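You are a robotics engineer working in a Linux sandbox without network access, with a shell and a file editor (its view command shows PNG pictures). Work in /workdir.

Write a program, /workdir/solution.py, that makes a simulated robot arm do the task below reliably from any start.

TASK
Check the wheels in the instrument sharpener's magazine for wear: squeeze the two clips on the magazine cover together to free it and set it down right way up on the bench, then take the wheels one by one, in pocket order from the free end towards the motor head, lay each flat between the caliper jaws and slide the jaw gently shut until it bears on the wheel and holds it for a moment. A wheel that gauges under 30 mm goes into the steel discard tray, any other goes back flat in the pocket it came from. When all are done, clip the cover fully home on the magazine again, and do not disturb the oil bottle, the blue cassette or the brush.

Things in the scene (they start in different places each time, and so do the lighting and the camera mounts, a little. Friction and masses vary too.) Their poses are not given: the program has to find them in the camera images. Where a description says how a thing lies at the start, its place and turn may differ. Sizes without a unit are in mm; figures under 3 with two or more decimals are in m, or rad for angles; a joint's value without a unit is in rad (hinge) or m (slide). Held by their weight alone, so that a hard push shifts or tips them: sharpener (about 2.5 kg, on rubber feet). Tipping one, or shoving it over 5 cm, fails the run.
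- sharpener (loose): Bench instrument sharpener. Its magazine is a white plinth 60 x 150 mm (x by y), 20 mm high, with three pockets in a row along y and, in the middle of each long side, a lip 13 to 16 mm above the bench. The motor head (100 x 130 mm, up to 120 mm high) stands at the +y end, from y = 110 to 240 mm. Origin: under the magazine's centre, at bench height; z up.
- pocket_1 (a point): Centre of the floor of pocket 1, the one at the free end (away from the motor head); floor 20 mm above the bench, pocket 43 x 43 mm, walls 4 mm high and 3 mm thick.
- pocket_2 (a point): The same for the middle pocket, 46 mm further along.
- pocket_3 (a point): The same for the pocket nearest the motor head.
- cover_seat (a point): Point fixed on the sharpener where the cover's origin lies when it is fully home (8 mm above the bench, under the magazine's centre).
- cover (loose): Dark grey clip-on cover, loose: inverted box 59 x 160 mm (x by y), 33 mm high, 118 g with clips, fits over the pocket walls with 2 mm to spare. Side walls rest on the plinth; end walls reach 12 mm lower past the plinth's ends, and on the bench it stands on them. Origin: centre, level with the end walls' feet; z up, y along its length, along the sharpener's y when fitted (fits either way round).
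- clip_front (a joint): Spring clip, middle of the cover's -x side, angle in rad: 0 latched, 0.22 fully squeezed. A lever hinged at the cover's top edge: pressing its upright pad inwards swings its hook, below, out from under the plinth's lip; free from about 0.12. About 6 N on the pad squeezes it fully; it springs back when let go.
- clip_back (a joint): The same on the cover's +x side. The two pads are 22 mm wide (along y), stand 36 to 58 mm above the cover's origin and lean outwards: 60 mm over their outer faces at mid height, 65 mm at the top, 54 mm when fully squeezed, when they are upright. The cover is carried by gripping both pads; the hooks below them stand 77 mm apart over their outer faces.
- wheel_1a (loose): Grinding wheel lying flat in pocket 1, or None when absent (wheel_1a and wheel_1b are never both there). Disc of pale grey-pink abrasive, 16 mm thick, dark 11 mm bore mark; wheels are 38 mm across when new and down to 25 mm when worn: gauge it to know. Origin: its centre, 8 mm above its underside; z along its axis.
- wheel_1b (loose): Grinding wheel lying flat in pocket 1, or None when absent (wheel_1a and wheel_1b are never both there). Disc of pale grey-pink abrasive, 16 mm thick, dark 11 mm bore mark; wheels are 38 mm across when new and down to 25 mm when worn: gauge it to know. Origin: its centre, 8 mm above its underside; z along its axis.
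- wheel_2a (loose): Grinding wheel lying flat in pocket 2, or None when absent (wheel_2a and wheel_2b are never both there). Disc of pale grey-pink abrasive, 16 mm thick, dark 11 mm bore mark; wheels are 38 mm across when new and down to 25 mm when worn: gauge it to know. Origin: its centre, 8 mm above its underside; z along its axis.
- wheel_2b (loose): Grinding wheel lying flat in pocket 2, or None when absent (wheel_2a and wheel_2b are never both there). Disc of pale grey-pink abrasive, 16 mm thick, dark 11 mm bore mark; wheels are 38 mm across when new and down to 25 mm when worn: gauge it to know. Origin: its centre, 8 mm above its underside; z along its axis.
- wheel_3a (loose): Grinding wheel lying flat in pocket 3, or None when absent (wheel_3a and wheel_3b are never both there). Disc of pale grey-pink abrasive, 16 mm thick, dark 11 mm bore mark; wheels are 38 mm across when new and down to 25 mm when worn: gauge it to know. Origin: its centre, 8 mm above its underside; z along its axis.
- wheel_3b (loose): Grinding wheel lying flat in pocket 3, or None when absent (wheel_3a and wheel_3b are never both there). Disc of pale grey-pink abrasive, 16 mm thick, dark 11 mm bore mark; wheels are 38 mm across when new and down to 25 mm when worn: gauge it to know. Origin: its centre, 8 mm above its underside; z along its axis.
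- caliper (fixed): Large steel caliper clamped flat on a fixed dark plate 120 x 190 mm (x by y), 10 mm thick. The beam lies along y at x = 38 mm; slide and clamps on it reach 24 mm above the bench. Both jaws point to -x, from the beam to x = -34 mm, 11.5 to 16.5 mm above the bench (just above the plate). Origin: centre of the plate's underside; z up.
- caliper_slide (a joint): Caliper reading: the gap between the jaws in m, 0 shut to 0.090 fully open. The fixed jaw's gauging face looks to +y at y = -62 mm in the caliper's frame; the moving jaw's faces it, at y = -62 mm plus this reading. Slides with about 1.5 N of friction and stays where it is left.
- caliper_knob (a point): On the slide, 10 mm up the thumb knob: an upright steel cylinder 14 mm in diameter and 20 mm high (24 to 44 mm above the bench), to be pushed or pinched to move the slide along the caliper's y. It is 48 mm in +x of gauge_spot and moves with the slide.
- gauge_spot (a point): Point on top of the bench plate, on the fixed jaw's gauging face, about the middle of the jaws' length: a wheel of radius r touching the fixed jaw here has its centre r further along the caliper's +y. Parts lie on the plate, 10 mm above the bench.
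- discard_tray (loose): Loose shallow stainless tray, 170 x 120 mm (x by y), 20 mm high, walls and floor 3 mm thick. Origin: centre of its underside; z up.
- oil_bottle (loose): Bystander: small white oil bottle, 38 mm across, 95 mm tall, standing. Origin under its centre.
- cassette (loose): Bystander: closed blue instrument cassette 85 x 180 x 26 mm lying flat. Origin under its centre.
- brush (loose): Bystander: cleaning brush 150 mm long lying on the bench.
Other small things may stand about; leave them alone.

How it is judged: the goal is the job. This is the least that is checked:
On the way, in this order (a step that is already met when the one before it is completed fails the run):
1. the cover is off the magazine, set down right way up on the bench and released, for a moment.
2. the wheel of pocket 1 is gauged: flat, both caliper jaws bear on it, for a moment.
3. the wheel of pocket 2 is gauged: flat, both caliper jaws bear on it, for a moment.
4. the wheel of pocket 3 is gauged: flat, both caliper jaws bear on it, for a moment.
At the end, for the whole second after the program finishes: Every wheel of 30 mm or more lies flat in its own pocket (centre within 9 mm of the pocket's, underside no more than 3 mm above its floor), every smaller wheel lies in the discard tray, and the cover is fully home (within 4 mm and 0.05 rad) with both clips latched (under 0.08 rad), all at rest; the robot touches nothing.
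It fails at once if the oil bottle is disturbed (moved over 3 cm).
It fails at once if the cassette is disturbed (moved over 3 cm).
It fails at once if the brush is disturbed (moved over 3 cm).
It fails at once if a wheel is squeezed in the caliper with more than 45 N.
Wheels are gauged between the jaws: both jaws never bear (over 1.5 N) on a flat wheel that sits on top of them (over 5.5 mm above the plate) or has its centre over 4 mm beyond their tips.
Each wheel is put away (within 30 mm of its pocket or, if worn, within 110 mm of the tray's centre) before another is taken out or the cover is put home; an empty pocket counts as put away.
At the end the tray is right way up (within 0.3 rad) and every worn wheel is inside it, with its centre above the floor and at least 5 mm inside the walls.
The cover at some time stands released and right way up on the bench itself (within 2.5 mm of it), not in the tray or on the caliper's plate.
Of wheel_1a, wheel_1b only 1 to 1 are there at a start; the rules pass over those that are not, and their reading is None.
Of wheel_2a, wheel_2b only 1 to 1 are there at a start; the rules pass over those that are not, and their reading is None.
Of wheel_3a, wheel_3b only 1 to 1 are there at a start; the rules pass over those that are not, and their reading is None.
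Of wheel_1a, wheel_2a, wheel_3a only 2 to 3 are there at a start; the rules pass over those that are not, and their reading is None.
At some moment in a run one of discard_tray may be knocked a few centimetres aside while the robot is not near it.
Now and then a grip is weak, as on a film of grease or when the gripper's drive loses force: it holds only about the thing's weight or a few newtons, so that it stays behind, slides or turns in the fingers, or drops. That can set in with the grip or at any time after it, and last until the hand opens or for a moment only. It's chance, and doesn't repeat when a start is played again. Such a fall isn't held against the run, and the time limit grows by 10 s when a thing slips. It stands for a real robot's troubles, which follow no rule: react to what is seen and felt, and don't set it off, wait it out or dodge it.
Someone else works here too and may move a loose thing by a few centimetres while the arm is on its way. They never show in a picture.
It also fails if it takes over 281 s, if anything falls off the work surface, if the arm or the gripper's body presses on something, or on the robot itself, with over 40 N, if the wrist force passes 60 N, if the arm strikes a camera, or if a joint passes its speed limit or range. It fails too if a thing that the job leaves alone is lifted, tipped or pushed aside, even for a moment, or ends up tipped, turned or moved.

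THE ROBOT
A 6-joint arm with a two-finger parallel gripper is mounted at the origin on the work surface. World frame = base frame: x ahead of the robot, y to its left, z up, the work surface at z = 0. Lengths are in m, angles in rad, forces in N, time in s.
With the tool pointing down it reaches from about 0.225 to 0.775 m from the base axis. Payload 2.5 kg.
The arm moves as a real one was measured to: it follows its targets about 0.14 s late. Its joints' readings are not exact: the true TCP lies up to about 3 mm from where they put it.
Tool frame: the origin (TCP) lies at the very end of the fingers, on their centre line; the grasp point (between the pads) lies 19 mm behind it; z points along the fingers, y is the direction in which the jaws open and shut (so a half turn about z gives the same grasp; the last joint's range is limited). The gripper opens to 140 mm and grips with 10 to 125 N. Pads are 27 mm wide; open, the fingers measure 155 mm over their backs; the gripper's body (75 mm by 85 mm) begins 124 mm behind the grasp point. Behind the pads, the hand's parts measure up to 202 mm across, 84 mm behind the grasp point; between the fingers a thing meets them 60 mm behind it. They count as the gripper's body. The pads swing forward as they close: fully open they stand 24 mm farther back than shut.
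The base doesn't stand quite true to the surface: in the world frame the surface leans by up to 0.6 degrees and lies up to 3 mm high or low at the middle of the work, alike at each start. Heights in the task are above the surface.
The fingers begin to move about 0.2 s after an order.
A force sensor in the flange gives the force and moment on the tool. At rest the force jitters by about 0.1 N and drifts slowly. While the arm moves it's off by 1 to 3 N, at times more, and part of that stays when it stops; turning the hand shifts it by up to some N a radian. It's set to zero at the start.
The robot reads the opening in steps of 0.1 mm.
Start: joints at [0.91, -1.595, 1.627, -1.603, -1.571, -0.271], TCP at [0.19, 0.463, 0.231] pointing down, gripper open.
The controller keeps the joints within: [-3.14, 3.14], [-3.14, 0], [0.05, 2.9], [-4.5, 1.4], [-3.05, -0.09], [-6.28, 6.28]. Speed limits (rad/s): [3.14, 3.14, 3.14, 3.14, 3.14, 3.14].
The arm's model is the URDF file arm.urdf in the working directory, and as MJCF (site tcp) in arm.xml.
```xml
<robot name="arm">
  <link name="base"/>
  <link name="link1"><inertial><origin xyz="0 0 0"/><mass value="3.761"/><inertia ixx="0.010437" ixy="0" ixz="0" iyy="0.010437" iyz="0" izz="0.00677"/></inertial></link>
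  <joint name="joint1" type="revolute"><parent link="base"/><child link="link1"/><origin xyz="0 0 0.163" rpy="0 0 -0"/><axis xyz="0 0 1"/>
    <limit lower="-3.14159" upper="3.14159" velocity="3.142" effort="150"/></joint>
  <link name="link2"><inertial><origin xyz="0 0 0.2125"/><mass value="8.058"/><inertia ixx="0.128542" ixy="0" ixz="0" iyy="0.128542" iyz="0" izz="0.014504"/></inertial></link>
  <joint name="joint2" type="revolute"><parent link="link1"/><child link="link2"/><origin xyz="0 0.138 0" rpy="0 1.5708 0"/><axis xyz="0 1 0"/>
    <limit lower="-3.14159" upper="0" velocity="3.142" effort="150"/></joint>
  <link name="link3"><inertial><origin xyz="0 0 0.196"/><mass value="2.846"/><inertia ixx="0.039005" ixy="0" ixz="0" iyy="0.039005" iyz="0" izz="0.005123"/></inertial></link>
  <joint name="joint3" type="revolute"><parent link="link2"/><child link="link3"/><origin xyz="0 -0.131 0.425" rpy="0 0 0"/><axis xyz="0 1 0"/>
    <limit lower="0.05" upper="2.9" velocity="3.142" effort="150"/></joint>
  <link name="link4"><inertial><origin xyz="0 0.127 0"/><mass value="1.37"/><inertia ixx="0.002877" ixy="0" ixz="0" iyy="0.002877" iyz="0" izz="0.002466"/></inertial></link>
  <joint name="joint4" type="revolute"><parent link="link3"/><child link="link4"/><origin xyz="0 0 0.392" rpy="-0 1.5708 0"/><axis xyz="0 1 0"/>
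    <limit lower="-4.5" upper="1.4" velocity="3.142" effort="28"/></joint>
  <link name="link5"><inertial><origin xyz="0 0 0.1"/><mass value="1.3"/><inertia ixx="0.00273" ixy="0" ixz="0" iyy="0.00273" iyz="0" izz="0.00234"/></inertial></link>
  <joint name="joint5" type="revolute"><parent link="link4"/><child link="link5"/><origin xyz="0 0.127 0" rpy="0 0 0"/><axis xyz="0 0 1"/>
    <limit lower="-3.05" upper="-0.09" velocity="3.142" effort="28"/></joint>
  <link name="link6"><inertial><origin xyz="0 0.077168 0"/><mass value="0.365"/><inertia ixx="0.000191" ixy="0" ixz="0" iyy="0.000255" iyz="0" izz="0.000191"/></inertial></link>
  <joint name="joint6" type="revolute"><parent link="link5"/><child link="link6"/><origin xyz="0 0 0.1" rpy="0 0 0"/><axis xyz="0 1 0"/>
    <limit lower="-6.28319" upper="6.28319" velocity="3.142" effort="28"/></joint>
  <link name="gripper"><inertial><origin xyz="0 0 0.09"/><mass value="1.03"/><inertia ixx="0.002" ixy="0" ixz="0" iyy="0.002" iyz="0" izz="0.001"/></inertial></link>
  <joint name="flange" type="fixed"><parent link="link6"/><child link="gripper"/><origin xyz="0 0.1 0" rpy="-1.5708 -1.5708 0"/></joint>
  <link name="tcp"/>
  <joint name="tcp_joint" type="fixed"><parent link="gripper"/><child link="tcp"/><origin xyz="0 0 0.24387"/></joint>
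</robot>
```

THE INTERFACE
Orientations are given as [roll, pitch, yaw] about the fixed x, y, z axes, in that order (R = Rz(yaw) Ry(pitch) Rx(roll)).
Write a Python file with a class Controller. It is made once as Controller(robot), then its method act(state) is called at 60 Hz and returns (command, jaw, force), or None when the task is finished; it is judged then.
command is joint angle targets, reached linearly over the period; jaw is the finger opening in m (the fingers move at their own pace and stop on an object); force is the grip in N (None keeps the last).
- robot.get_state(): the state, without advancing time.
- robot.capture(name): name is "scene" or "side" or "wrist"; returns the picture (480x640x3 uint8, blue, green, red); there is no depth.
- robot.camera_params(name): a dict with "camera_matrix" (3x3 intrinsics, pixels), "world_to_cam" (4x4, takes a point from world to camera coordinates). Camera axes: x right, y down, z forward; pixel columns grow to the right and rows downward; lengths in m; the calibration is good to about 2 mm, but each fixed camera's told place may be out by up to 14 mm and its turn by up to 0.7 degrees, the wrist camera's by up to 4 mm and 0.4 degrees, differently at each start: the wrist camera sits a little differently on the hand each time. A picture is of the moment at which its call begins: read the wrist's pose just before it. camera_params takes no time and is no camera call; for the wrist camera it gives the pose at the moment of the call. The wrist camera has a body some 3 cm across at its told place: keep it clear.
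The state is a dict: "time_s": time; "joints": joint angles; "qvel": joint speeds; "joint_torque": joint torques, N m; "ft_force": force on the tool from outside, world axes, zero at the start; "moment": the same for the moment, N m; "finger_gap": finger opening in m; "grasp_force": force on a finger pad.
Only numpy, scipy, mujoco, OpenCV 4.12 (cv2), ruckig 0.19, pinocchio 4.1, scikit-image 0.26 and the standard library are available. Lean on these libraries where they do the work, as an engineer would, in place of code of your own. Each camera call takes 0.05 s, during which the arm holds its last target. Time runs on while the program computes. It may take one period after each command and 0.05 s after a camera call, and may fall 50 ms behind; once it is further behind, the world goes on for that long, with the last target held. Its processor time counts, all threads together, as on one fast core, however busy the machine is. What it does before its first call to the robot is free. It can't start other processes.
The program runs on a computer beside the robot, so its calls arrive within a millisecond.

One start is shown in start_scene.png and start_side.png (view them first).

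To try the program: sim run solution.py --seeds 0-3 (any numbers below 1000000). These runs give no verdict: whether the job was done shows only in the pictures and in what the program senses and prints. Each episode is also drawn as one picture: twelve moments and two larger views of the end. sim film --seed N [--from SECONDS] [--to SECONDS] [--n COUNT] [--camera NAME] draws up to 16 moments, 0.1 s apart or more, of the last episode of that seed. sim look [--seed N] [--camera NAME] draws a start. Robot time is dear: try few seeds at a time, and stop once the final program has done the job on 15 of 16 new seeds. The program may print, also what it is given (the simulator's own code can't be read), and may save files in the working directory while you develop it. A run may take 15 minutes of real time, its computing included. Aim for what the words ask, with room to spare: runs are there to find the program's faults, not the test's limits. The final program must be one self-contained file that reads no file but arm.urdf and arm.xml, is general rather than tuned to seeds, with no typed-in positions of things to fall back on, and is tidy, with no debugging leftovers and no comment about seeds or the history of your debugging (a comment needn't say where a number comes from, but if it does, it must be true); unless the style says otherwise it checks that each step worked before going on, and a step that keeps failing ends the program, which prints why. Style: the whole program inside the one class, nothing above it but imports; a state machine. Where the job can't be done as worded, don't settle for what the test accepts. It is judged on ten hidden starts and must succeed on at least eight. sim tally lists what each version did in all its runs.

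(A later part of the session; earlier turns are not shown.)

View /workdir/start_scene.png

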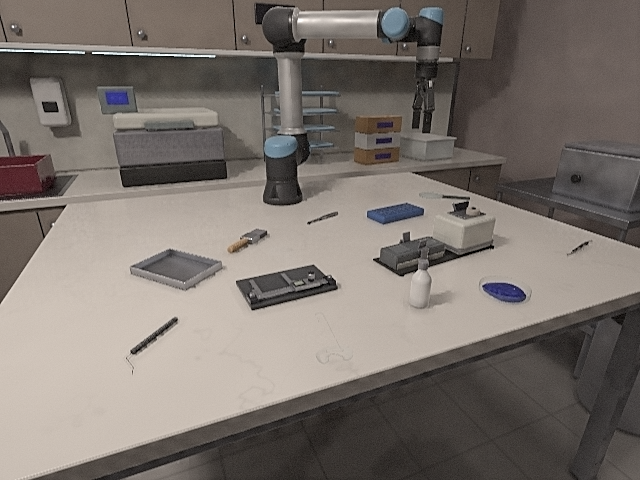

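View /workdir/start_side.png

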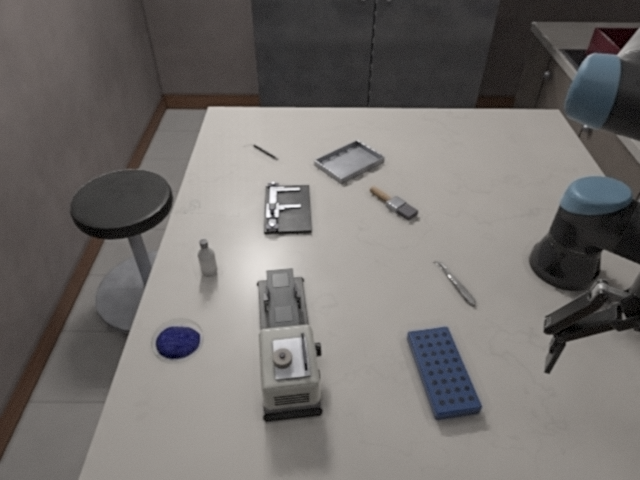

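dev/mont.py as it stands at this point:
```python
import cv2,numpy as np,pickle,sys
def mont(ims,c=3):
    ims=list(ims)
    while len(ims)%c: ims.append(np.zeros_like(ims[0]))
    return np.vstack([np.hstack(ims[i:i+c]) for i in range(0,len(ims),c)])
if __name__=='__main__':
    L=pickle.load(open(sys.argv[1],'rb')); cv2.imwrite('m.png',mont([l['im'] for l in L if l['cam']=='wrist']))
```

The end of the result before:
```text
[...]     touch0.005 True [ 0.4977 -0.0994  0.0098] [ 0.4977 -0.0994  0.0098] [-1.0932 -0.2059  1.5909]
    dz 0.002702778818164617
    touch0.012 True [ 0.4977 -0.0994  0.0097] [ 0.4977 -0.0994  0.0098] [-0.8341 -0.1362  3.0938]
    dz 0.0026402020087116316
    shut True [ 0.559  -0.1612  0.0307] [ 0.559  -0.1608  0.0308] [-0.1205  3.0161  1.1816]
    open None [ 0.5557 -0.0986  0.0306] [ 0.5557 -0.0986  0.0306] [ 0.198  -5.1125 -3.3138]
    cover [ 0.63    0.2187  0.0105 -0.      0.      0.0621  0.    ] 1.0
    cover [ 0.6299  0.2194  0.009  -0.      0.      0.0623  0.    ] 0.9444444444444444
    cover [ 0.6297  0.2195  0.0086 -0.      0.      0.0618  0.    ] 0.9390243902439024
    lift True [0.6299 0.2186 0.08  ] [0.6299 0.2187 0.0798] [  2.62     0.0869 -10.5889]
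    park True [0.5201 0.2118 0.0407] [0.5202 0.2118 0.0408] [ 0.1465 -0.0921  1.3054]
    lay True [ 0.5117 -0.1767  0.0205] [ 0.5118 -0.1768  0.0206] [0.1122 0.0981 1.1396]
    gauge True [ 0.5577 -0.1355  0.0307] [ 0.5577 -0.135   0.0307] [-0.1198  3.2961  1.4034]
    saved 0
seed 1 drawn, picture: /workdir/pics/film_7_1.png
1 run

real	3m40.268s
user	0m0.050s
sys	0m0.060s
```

```bash
cd /workdir; python3 -c "
import sys; sys.path.insert(0,'dev')
from mont import *
L=pickle.load(open('data/e0.pkl','rb')); print([(i,l['tag']) for i,l in enumerate(L)])
cv2.imwrite('m.png',mont([l['im'] for l in L[6:18]]));cv2.imwrite('m2.png',mont([l['im'] for l in L[18:]]))
np.set_printoptions(precision=2,suppress=True,linewidth=170)
L=pickle.load(open('data/l0.pkl','rb'))
def show(tag,a,b,s):
    print(tag)
    for t,st,tcp,tg,j in [l for l in L if l[0]==tag][a:b:s]: print('%.2f'%st['time_s'],tcp*1000,(tg[:3]-tcp)*1000,st['ft_force'],'%.1f %.1f %.1f'%(j*1000,st['finger_gap']*1000,st['grasp_force']))
show('touch0.012',-75,None,3); show('gauge',-110,None,4); show('squeeze',0,None,5); show('lift',0,None,3); show('release',0,50,3); show('wheel',0,60,4); show('open',0,None,10)
"
```

View /workdir/m.png

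View /workdir/m2.png

```text
[(0, ''), (1, ''), (2, ''), (3, 'cal'), (4, 'cal'), (5, 'cal'), (6, 'knob'), (7, 'knob'), (8, 'shut'), (9, 'open'), (10, 'cover'), (11, 'cover'), (12, 'cover'), (13, 'squeeze'), (14, 'lift'), (15, 'carry'), (16, 'release'), (17, 'release'), (18, 'mag'), (19, 'mag'), (20, 'mag'), (21, 'mag'), (22, 'wheel'), (23, 'wheel'), (24, 'wheel'), (25, 'lay'), (26, 'lay'), (27, 'lay'), (28, 'knob2'), (29, 'gauge'), (30, 'end')]
touch0.012
18.07 [497.72 -99.36  15.98] [-0.01  0.02 -1.53] [-0.66 12.64  0.14] 0.0 -0.0 0.0
18.12 [497.71 -99.33  15.41] [ 0.01 -0.02 -1.56] [-0.4  12.07  0.12] 0.0 -0.0 0.0
18.17 [497.72 -99.35  14.85] [-0.   0.  -1.6] [-0.92 12.05  0.37] 0.0 -0.0 0.0
18.22 [497.73 -99.37  14.28] [-0.02  0.02 -1.63] [-0.57 11.85  0.72] 0.0 -0.0 0.0
18.27 [497.73 -99.37  13.68] [-0.02  0.02 -1.63] [-0.46 11.94  0.41] 0.0 -0.0 0.0
18.32 [497.75 -99.35  13.12] [-0.04  0.   -1.67] [-0.47 12.08  0.23] 0.0 -0.0 0.0
18.37 [497.69 -99.34  12.45] [ 0.02 -0.01 -1.6 ] [-0.54 11.83  0.56] 0.0 -0.0 0.0
18.42 [497.72 -99.37  11.89] [-0.01  0.02 -1.64] [-0.93 11.89  0.57] 0.0 -0.0 0.0
18.47 [497.71 -99.39  11.27] [-0.    0.03 -1.62] [-1.03 11.91  0.84] 0.0 -0.0 0.0
18.52 [497.74 -99.34  10.7 ] [-0.04 -0.01 -1.65] [-1.09 12.24  0.79] 0.0 -0.0 0.0
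18.57 [497.68 -99.34  10.04] [ 0.03 -0.01 -1.59] [-1.33 11.87  0.7 ] 0.0 -0.0 0.0
18.62 [497.77 -99.43   9.67] [-0.06  0.08  0.04] [-8.03 15.28 19.98] 0.0 0.0 9.8
18.67 [497.76 -99.44   9.67] [-0.06  0.08  0.03] [-7.86 14.84 16.71] 0.0 0.0 8.2
18.72 [497.77 -99.41   9.78] [-0.06  0.05 -0.07] [-4.33 13.44  8.16] 0.0 0.0 3.9
18.77 [497.75 -99.39   9.78] [-0.04  0.04 -0.08] [-2.8  13.01  4.97] 0.0 0.0 2.3
18.82 [497.71 -99.35   9.76] [ 0.    0.   -0.06] [-2.28 12.45  3.47] 0.0 -0.0 1.6
18.87 [497.73 -99.39   9.83] [-0.02  0.04 -0.12] [-1.8  12.28  3.09] 0.0 -0.0 1.4
18.92 [497.69 -99.39   9.77] [ 0.02  0.04 -0.07] [-1.86 12.24  2.81] 0.0 -0.0 1.3
18.97 [497.71 -99.38   9.81] [-0.    0.03 -0.11] [-1.71 12.27  2.71] 0.0 -0.0 1.2
19.02 [497.74 -99.37   9.79] [-0.03  0.01 -0.09] [-1.66 12.28  2.55] 0.0 -0.0 1.2
19.07 [497.75 -99.36   9.8 ] [-0.04  0.   -0.1 ] [-1.65 12.3   2.75] 0.0 -0.0 1.2
19.12 [497.73 -99.41   9.8 ] [-0.02  0.05 -0.09] [-1.81 12.35  2.54] 0.0 -0.0 1.2
19.17 [497.72 -99.37   9.78] [-0.01  0.02 -0.08] [-1.72 12.21  2.64] 0.0 -0.0 1.2
19.22 [497.71 -99.39   9.8 ] [ 0.    0.03 -0.1 ] [-1.63 12.11  2.57] 0.0 -0.0 1.2
19.27 [497.72 -99.37   9.79] [-0.01  0.02 -0.09] [-1.81 12.1   2.6 ] 0.0 -0.0 1.2
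gauge
75.63 [ 557.4  -130.46   30.69] [ 0.03 -0.91 -0.  ] [-0.72 14.18  1.79] 24.0 24.0 0.8
75.70 [ 557.44 -130.79   30.69] [ 0.02 -0.92 -0.01] [-0.79 14.36  1.8 ] 24.0 24.0 0.8
75.77 [ 557.47 -131.15   30.72] [ 0.   -0.89 -0.03] [-0.77 14.62  1.88] 24.0 24.0 0.8
75.83 [ 557.47 -131.47   30.69] [ 0.02 -0.9  -0.01] [-0.94 14.52  1.75] 24.0 24.0 0.8
75.90 [ 557.52 -131.81   30.71] [-0.01 -0.9  -0.02] [-0.77 14.53  1.84] 24.0 24.0 0.8
75.97 [ 557.54 -132.16   30.73] [-0.02 -0.88 -0.04] [-0.74 14.52  1.6 ] 24.0 24.0 0.8
76.03 [ 557.53 -132.49   30.68] [ 0.01 -0.89  0.01] [-1.25 14.18  1.41] 24.0 24.0 0.8
76.10 [ 557.55 -132.8    30.7 ] [ 0.   -0.91 -0.02] [-1.36 14.18  1.49] 24.0 24.0 0.8
76.17 [ 557.53 -133.15   30.68] [ 0.05 -0.89  0.  ] [-1.17 14.25  1.71] 24.0 24.0 0.8
76.23 [ 557.59 -133.49   30.73] [-0.   -0.88 -0.04] [-1.26 14.14  1.41] 24.0 24.0 0.8
76.30 [ 557.61 -133.83   30.75] [-0.01 -0.88 -0.07] [-1.48 14.17  1.42] 24.0 24.0 0.8
76.37 [ 557.59 -134.14   30.69] [ 0.03 -0.9  -0.  ] [-1.18 13.95  1.09] 24.0 24.0 0.8
76.43 [ 557.66 -134.51   30.73] [-0.02 -0.87 -0.04] [-0.87 13.93  1.36] 24.0 24.0 0.8
76.50 [ 557.65 -134.82   30.72] [ 0.01 -0.89 -0.03] [-1.11 14.21  1.74] 24.0 24.0 0.9
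76.57 [ 557.69 -135.     30.71] [-0.01 -1.04 -0.02] [-1.23 15.75  2.27] 24.0 24.0 1.6
76.63 [ 557.67 -135.14   30.69] [ 0.02 -1.24  0.  ] [-1.5  17.15  2.51] 24.0 24.0 2.3
76.70 [ 557.7  -135.3    30.67] [ 0.01 -1.41  0.02] [-1.48 18.18  3.28] 24.0 24.0 2.9
76.77 [ 557.71 -135.47   30.66] [-0.06  0.01  0.03] [-1.78 19.64  3.78] 24.0 24.0 3.6
76.83 [ 557.68 -135.32   30.64] [-0.04 -0.13  0.05] [-1.48 18.37  3.52] 24.0 24.0 3.0
76.90 [ 557.69 -135.13   30.68] [-0.05 -0.32  0.01] [-0.99 16.26  2.64] 24.0 24.0 2.0
76.97 [ 557.69 -135.1    30.72] [-0.05 -0.36 -0.03] [-1.05 15.47  2.  ] 24.0 24.0 1.7
77.03 [ 557.71 -135.07   30.73] [-0.07 -0.39 -0.04] [-1.06 15.38  1.98] 24.0 24.0 1.6
77.10 [ 557.65 -135.05   30.69] [-0.01 -0.41 -0.  ] [-1.1  15.41  2.04] 24.0 24.0 1.5
77.17 [ 557.72 -135.07   30.71] [-0.07 -0.39 -0.02] [-1.06 15.3   2.31] 24.0 24.0 1.5
77.23 [ 557.67 -135.05   30.69] [-0.03 -0.41 -0.  ] [-1.16 15.31  2.17] 24.0 24.0 1.5
77.30 [ 557.68 -135.03   30.72] [-0.03 -0.43 -0.03] [-1.06 15.2   2.11] 24.0 24.0 1.5
77.37 [ 557.69 -135.04   30.72] [-0.04 -0.41 -0.03] [-0.86 15.21  1.93] 24.0 24.0 1.5
77.43 [ 557.69 -135.06   30.73] [-0.04 -0.4  -0.04] [-1.11 15.34  2.06] 24.0 24.0 1.5
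squeeze
40.67 [629.98 218.62  47.97] [-0.02  0.04 -0.01] [-10.89   9.4    0.67] 70.0 85.0 0.0
40.75 [629.97 218.64  47.96] [-0.01  0.01 -0.  ] [-10.94   9.36   0.71] 69.0 85.0 0.0
40.83 [629.98 218.7   48.01] [-0.02 -0.04 -0.05] [-10.9    9.51   0.62] 68.0 85.0 0.0
40.92 [629.95 218.65  47.96] [0.01 0.01 0.  ] [-10.77   9.46   0.49] 67.0 71.4 0.0
41.00 [629.94 218.68  47.95] [ 0.02 -0.02  0.01] [-10.7    9.42   0.73] 66.0 68.5 0.0
41.08 [629.96 218.68  47.97] [-0.   -0.03 -0.01] [-10.62   9.22   0.62] 65.0 67.5 0.0
41.17 [629.96 218.65  47.94] [0.   0.01 0.03] [-10.69   9.34   0.79] 64.0 66.5 0.0
41.25 [629.95 218.66  47.92] [0.01 0.   0.04] [-10.73   9.47   0.83] 63.0 65.5 0.0
41.33 [629.95 218.68  47.97] [ 0.01 -0.02 -0.01] [-11.09   9.38   1.55] 62.0 64.5 0.8
41.42 [630.05 218.64  48.05] [-0.09  0.02 -0.09] [-11.12   9.2    2.37] 61.0 63.5 1.8
41.50 [630.07 218.7   48.13] [-0.11 -0.04 -0.17] [-10.85   9.18   3.15] 60.0 62.6 1.9
41.58 [630.18 218.68  48.27] [-0.22 -0.02 -0.31] [-11.17   9.13   3.83] 59.0 61.5 2.0
41.67 [630.18 218.7   48.33] [-0.22 -0.05 -0.37] [-11.11   9.47   4.23] 58.0 60.6 2.2
41.75 [630.25 218.7   48.4 ] [-0.29 -0.04 -0.44] [-11.1    9.1    5.13] 57.0 59.5 2.3
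41.83 [630.32 218.7   48.49] [-0.36 -0.04 -0.53] [-11.11   9.15   5.46] 56.0 58.6 2.4
41.92 [630.31 218.7   48.5 ] [-0.35 -0.04 -0.53] [-11.38   9.22   5.87] 55.0 57.6 2.5
42.00 [630.36 218.67  48.56] [-0.4  -0.02 -0.6 ] [-11.11   9.06   6.32] 54.0 56.6 2.6
42.08 [630.35 218.67  48.56] [-0.39 -0.01 -0.6 ] [-11.2    9.04   6.42] 53.0 55.6 2.7
42.17 [630.39 218.65  48.64] [-0.43  0.   -0.68] [-11.89   8.97   7.21] 52.0 54.6 3.2
42.25 [630.28 218.7   48.63] [-0.32 -0.05 -0.66] [-12.61   8.98   7.5 ] 51.0 53.7 4.3
42.33 [630.26 218.72  48.69] [-0.3  -0.06 -0.73] [-12.92   8.9    9.19] 50.0 52.9 12.8
42.42 [630.28 218.73  48.78] [-0.32 -0.08 -0.82] [-13.44   8.85   9.83] 49.0 52.3 21.5
42.50 [630.28 218.71  48.76] [-0.32 -0.05 -0.8 ] [-12.95   8.81   9.64] 48.0 52.0 24.1
42.58 [630.32 218.69  48.79] [-0.36 -0.03 -0.83] [-13.02   8.76   9.86] 47.0 52.0 24.1
42.67 [630.3  218.75  48.78] [-0.34 -0.1  -0.82] [-12.88   8.91   9.67] 46.0 52.0 24.1
42.75 [630.3  218.7   48.78] [-0.34 -0.04 -0.82] [-13.01   8.74   9.62] 45.0 52.0 24.1
42.83 [630.28 218.71  48.76] [-0.32 -0.06 -0.8 ] [-13.16   8.9    9.68] 45.0 52.0 24.1
42.92 [630.33 218.71  48.8 ] [-0.37 -0.05 -0.84] [-13.09   8.8    9.66] 45.0 52.0 24.1
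43.00 [630.3  218.74  48.81] [-0.34 -0.08 -0.85] [-12.91   8.78   9.6 ] 45.0 52.0 24.1
43.08 [630.3  218.7   48.82] [-0.34 -0.05 -0.86] [-12.99   8.85   9.68] 45.0 52.0 24.1
43.17 [630.3  218.69  48.75] [-0.34 -0.04 -0.79] [-13.19   8.97   9.71] 45.0 52.0 24.1
43.25 [630.3  218.72  48.79] [-0.34 -0.06 -0.83] [-13.09   8.99   9.65] 45.0 52.0 24.1
43.33 [630.32 218.7   48.8 ] [-0.36 -0.04 -0.84] [-13.06   8.91   9.6 ] 45.0 52.0 24.1
lift
43.42 [630.29 218.72  48.79] [-0.33 -0.06 -0.82] [-12.99   8.86   9.56] 45.0 52.0 24.1
43.47 [630.32 218.67  48.8 ] [-0.36 -0.02 -0.59] [-13.07   8.8    9.58] 45.0 52.0 24.1
43.52 [630.3  218.69  48.82] [-0.34 -0.03  0.37] [-12.65   8.83   8.24] 45.0 52.0 24.1
43.57 [630.22 218.7   48.92] [-0.26 -0.04  1.72] [-10.82   9.3    2.45] 45.0 52.0 24.7
43.62 [629.97 218.69  49.21] [-0.01 -0.03  2.93] [-11.02   9.15  -1.13] 45.0 52.0 25.0
43.67 [629.81 218.63  49.91] [0.15 0.03 3.73] [-10.52   8.69  -1.13] 45.0 52.0 25.0
43.72 [629.81 218.67  51.17] [ 0.15 -0.01  3.97] [-10.45   8.95  -0.79] 45.0 52.0 25.0
43.77 [629.87 218.62  52.54] [0.09 0.03 4.1 ] [-10.64   8.98  -0.85] 45.0 52.0 25.0
43.82 [629.87 218.66  53.98] [ 0.09 -0.    4.16] [-9.6   8.87 -1.03] 45.0 52.0 25.0
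43.87 [629.84 218.63  55.44] [0.12 0.02 4.2 ] [-10.48   8.87  -0.95] 45.0 52.0 25.0
43.92 [629.84 218.65  56.93] [0.12 0.01 4.21] [-10.63   8.45  -0.9 ] 45.0 52.0 25.0
43.97 [629.86 218.66  58.48] [0.1  0.   4.16] [-10.51   9.25  -0.75] 45.0 52.0 25.0
44.02 [629.86 218.63  59.93] [0.1  0.03 4.21] [-10.72   9.21  -0.87] 45.0 52.0 25.0
44.07 [629.87 218.61  61.42] [0.09 0.04 4.21] [-10.72   8.94  -0.96] 45.0 52.0 25.0
44.12 [629.87 218.63  62.91] [0.09 0.03 4.23] [-10.59   9.05  -1.14] 45.0 52.0 25.0
44.17 [629.87 218.63  64.4 ] [0.09 0.02 4.24] [-10.39   9.1   -1.06] 45.0 52.0 25.0
44.22 [629.86 218.62  65.9 ] [0.1  0.03 4.23] [-10.52   8.73  -1.27] 45.0 52.0 25.0
44.27 [629.89 218.61  67.44] [0.07 0.04 4.2 ] [-11.59   9.14  -1.57] 45.0 52.0 25.0
44.32 [629.9  218.64  68.96] [0.06 0.02 4.18] [-10.42   9.34  -1.93] 45.0 52.0 25.0
44.37 [629.84 218.66  70.42] [ 0.12 -0.    4.21] [-10.72   9.24  -1.43] 45.0 52.0 25.0
44.42 [629.91 218.61  71.97] [0.05 0.05 4.17] [-10.71   9.55  -1.28] 45.0 52.0 25.0
44.47 [629.91 218.63  73.46] [0.05 0.03 4.18] [-10.31   9.55  -1.07] 45.0 52.0 25.0
44.52 [629.88 218.66  74.96] [ 0.08 -0.    4.18] [-10.38   9.21  -1.51] 45.0 52.0 25.0
44.57 [629.86 218.66  76.42] [ 0.1  -0.01  4.22] [-9.82  8.77 -1.63] 45.0 52.0 25.0
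44.62 [629.87 218.67  77.94] [ 0.09 -0.02  4.19] [-10.05   9.35  -1.47] 45.0 52.0 25.0
44.67 [629.87 218.65  79.4 ] [0.09 0.01 4.24] [-10.68   8.96  -2.  ] 45.0 52.0 25.0
44.72 [629.9  218.63  80.95] [ 0.06  0.03 -0.99] [-11.2    9.15  -2.25] 45.0 52.0 25.0
44.77 [630.17 218.66  81.56] [-0.21  0.   -1.6 ] [-10.33   9.14  -1.21] 45.0 52.0 25.0
44.82 [630.01 218.7   80.97] [-0.05 -0.05 -1.  ] [-10.12   8.78  -1.63] 45.0 52.0 25.0
44.87 [629.89 218.64  80.35] [ 0.07  0.01 -0.39] [-10.24   8.49  -1.56] 45.0 52.0 25.0
44.92 [629.83 218.64  80.08] [ 0.13  0.02 -0.12] [-10.47   8.72  -1.35] 45.0 52.0 25.0
44.97 [629.87 218.61  79.94] [0.08 0.05 0.03] [-10.39   8.62  -1.25] 45.0 52.0 25.0
45.02 [629.84 218.69  79.88] [ 0.12 -0.03  0.08] [-10.29   8.71  -0.85] 45.0 52.0 25.0
45.07 [629.85 218.66  79.82] [ 0.11 -0.    0.14] [-10.47   8.8   -0.88] 45.0 52.0 25.0
45.12 [629.87 218.63  79.84] [0.09 0.03 0.12] [-10.48   8.8   -1.02] 45.0 52.0 25.0
45.17 [629.87 218.66  79.86] [ 0.09 -0.    0.1 ] [-10.37   8.83  -0.9 ] 45.0 52.0 25.0
45.22 [629.86 218.64  79.8 ] [0.1  0.02 0.16] [-10.6    8.69  -0.75] 45.0 52.0 25.0
45.27 [629.87 218.64  79.84] [0.09 0.02 0.12] [-10.55   8.68  -0.95] 45.0 52.0 25.0
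45.32 [629.88 218.63  79.84] [0.08 0.03 0.12] [-10.53   8.69  -0.94] 45.0 52.0 25.0
45.37 [629.91 218.64  79.84] [0.05 0.02 0.12] [-10.37   8.8   -0.79] 45.0 52.0 25.0
release
50.00 [520.23 211.85  40.74] [-0.05 -0.02 -0.04] [-9.94  8.96  1.12] 85.0 52.0 25.1
50.05 [520.25 211.84  40.75] [-0.08 -0.01 -0.05] [-10.05   8.77   1.04] 85.0 52.0 25.1
50.10 [520.22 211.83  40.73] [-0.04 -0.01 -0.04] [-9.9   8.93  1.02] 85.0 52.0 25.1
50.15 [520.23 211.85  40.74] [-0.06 -0.02 -0.05] [-10.01   8.75   0.95] 85.0 52.0 25.1
50.20 [520.25 211.8   40.73] [-0.08  0.02 -0.03] [-10.68   8.57   0.06] 85.0 54.3 3.1
50.25 [520.11 211.8   40.63] [0.06 0.03 0.06] [-10.21   8.79   0.54] 85.0 66.0 0.0
50.30 [520.14 211.87  40.68] [ 0.03 -0.04  0.01] [-10.46   8.7    0.8 ] 85.0 78.5 0.0
50.35 [520.16 211.81  40.66] [0.01 0.01 0.03] [-10.34   8.77   0.75] 85.0 84.7 0.0
50.40 [520.18 211.82  40.7 ] [-0.  0. -0.] [-10.39   8.82   0.94] 85.0 85.0 0.0
50.45 [520.16 211.82  40.68] [0.01 0.01 0.02] [-10.37   8.92   0.77] 85.0 85.0 0.0
50.50 [520.18 211.83  40.7 ] [-0. -0. -0.] [-10.25   8.86   0.89] 85.0 85.0 0.0
50.55 [520.16 211.85  40.7 ] [ 0.02 -0.02 -0.  ] [-10.43   8.58   0.93] 85.0 85.0 0.0
50.60 [520.18 211.83  40.69] [-0.01 -0.    0.  ] [-10.41   8.85   0.67] 85.0 85.0 0.0
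50.65 [520.16 211.83  40.69] [ 0.01 -0.01  0.01] [-10.39   8.87   0.88] 85.0 85.0 0.0
50.70 [520.15 211.83  40.7 ] [ 0.02 -0.   -0.  ] [-10.28   8.81   1.01] 85.0 85.0 0.0
50.75 [520.21 211.81  40.72] [-0.03  0.02 -0.02] [-10.33   8.86   0.9 ] 85.0 85.0 0.0
50.80 [520.19 211.83  40.71] [-0.01 -0.01 -0.01] [-10.35   8.79   0.94] 85.0 85.0 0.0
wheel
57.52 [632.81 172.74  29.45] [0.01 0.   0.01] [-10.51   9.54   0.52] 0.0 55.0 0.0
57.58 [632.81 172.76  29.45] [ 0.01 -0.02  0.01] [-10.59   9.45   0.55] 0.0 55.0 0.0
57.65 [632.81 172.73  29.45] [0.01 0.02 0.01] [-10.51   9.56   0.7 ] 0.0 55.0 0.0
57.72 [632.81 172.73  29.46] [0.   0.02 0.01] [-10.3    9.47   0.62] 0.0 52.7 0.0
57.78 [632.8  172.76  29.45] [ 0.01 -0.01  0.01] [-10.25   9.59   0.51] 0.0 36.8 0.0
57.85 [632.84 172.75  29.49] [-0.03 -0.01 -0.03] [-10.86   9.4    1.88] 0.0 24.2 15.1
57.92 [632.93 172.76  29.6 ] [-0.11 -0.01 -0.13] [-10.45   9.63   1.44] 0.0 24.2 15.1
57.98 [632.87 172.78  29.56] [-0.06 -0.03 -0.1 ] [-10.47   9.59   1.59] 0.0 24.2 15.1
58.05 [632.92 172.76  29.63] [-0.1  -0.01 -0.17] [-10.29   9.57   1.29] 0.0 24.2 15.1
58.12 [632.86 172.76  29.55] [-0.04 -0.02 -0.09] [-10.45   9.57   1.57] 0.0 24.2 15.1
58.18 [632.87 172.72  29.55] [-0.05  0.03 -0.09] [-10.46   9.5    1.42] 0.0 24.2 15.1
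58.25 [632.91 172.77  29.6 ] [-0.1  -0.02 -0.14] [-10.32   9.59   1.53] 0.0 24.2 15.1
58.32 [632.92 172.76  29.61] [-0.1  -0.01 -0.15] [-10.44   9.61   1.38] 0.0 24.2 15.1
58.38 [632.91 172.75  29.6 ] [-0.1  -0.01 -0.14] [-10.27   9.6    1.52] 0.0 24.2 15.1
58.45 [632.92 172.74  29.58] [-0.11  0.   -0.12] [-10.41   9.62   1.43] 0.0 24.2 15.1
open
30.42 [ 559.01 -160.78   30.76] [-0.05 -0.38 -0.04] [-1.13 15.47  1.8 ] 24.0 24.0 1.4
30.58 [ 558.99 -160.45   30.78] [-0.19  2.46 -0.06] [-0.41 12.21  0.32] 24.0 24.0 0.0
30.75 [ 558.71 -156.89   30.68] [-0.17  3.9   0.03] [-1.43 12.13 -0.23] 24.0 24.0 0.0
30.92 [ 558.51 -152.02   30.7 ] [-0.23  4.03  0.  ] [ 0.08 11.26 -0.34] 24.0 24.0 0.0
31.08 [ 558.25 -147.29   30.73] [-0.22  4.3  -0.03] [ 0.09 10.18 -1.06] 24.0 24.0 0.8
31.25 [ 557.97 -142.27   30.68] [-0.19  4.28  0.02] [-0.37 10.44 -0.39] 24.0 24.0 0.8
31.42 [ 557.73 -137.23   30.69] [-0.21  4.24 -0.  ] [-0.4   9.81  0.02] 24.0 24.0 0.8
31.58 [ 557.46 -132.26   30.65] [-0.19  4.28  0.03] [-0.56 10.07 -1.26] 24.0 24.0 0.8
31.75 [ 557.19 -127.26   30.66] [-0.18  4.27  0.02] [-0.75  9.93 -1.1 ] 24.0 24.0 0.8
31.92 [ 556.93 -122.24   30.62] [-0.17  4.25  0.05] [-0.17 10.33 -1.54] 24.0 24.0 0.8
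32.08 [ 556.67 -117.24   30.6 ] [-0.17  4.25  0.06] [-0.6  10.07 -2.26] 24.0 24.0 0.8
32.25 [ 556.41 -112.26   30.62] [-0.16  4.27  0.03] [-1.    9.65 -1.38] 24.0 24.0 0.8
32.42 [ 556.14 -107.22   30.58] [-0.15  4.23  0.07] [-0.73 10.87 -1.68] 24.0 24.0 0.8
32.58 [ 555.87 -102.24   30.55] [-0.11  3.64  0.09] [-0.64 10.06 -1.83] 24.0 24.0 0.8
32.75 [555.71 -99.07  30.54] [0.04 0.69 0.11] [-1.09 10.04 -0.91] 24.0 24.0 0.8
32.92 [555.71 -98.62  30.59] [0.05 0.25 0.06] [-0.6  10.13 -1.19] 24.0 24.0 0.8
33.08 [555.69 -98.55  30.58] [0.06 0.17 0.07] [-0.79 10.2  -1.19] 24.0 24.0 0.7
33.25 [555.68 -98.53  30.55] [0.07 0.16 0.09] [-0.76 10.15 -1.21] 24.0 24.0 0.7
33.42 [555.7  -98.55  30.59] [0.05 0.17 0.06] [-0.77 10.16 -1.25] 24.0 24.0 0.7
33.58 [555.69 -98.55  30.56] [0.07 0.18 0.08] [-0.78 10.22 -1.17] 24.0 24.0 0.7
33.75 [555.69 -98.56  30.59] [0.07 0.19 0.05] [-0.86 10.24 -1.39] 24.0 24.0 0.7
33.97 [555.63 -98.53  30.91] [0.13 0.16 3.59] [-0.55  9.84 -1.72] 24.0 24.0 0.7
34.13 [555.45 -98.47  38.88] [ 0.3   0.09 18.18] [-0.84 10.36 -3.09] 24.0 24.0 0.7
34.30 [555.74 -98.37  64.8 ] [ 0.01  0.   28.68] [-1.67 11.39 -0.78] 24.0 24.0 0.0
34.47 [556.14 -98.55  99.4 ] [-0.38  0.18 22.74] [-1.08 11.63 -0.27] 24.0 24.0 0.0
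34.63 [556.15 -98.57 123.17] [-0.4   0.19  7.36] [-0.97 11.84  2.17] 24.0 24.0 0.0
```

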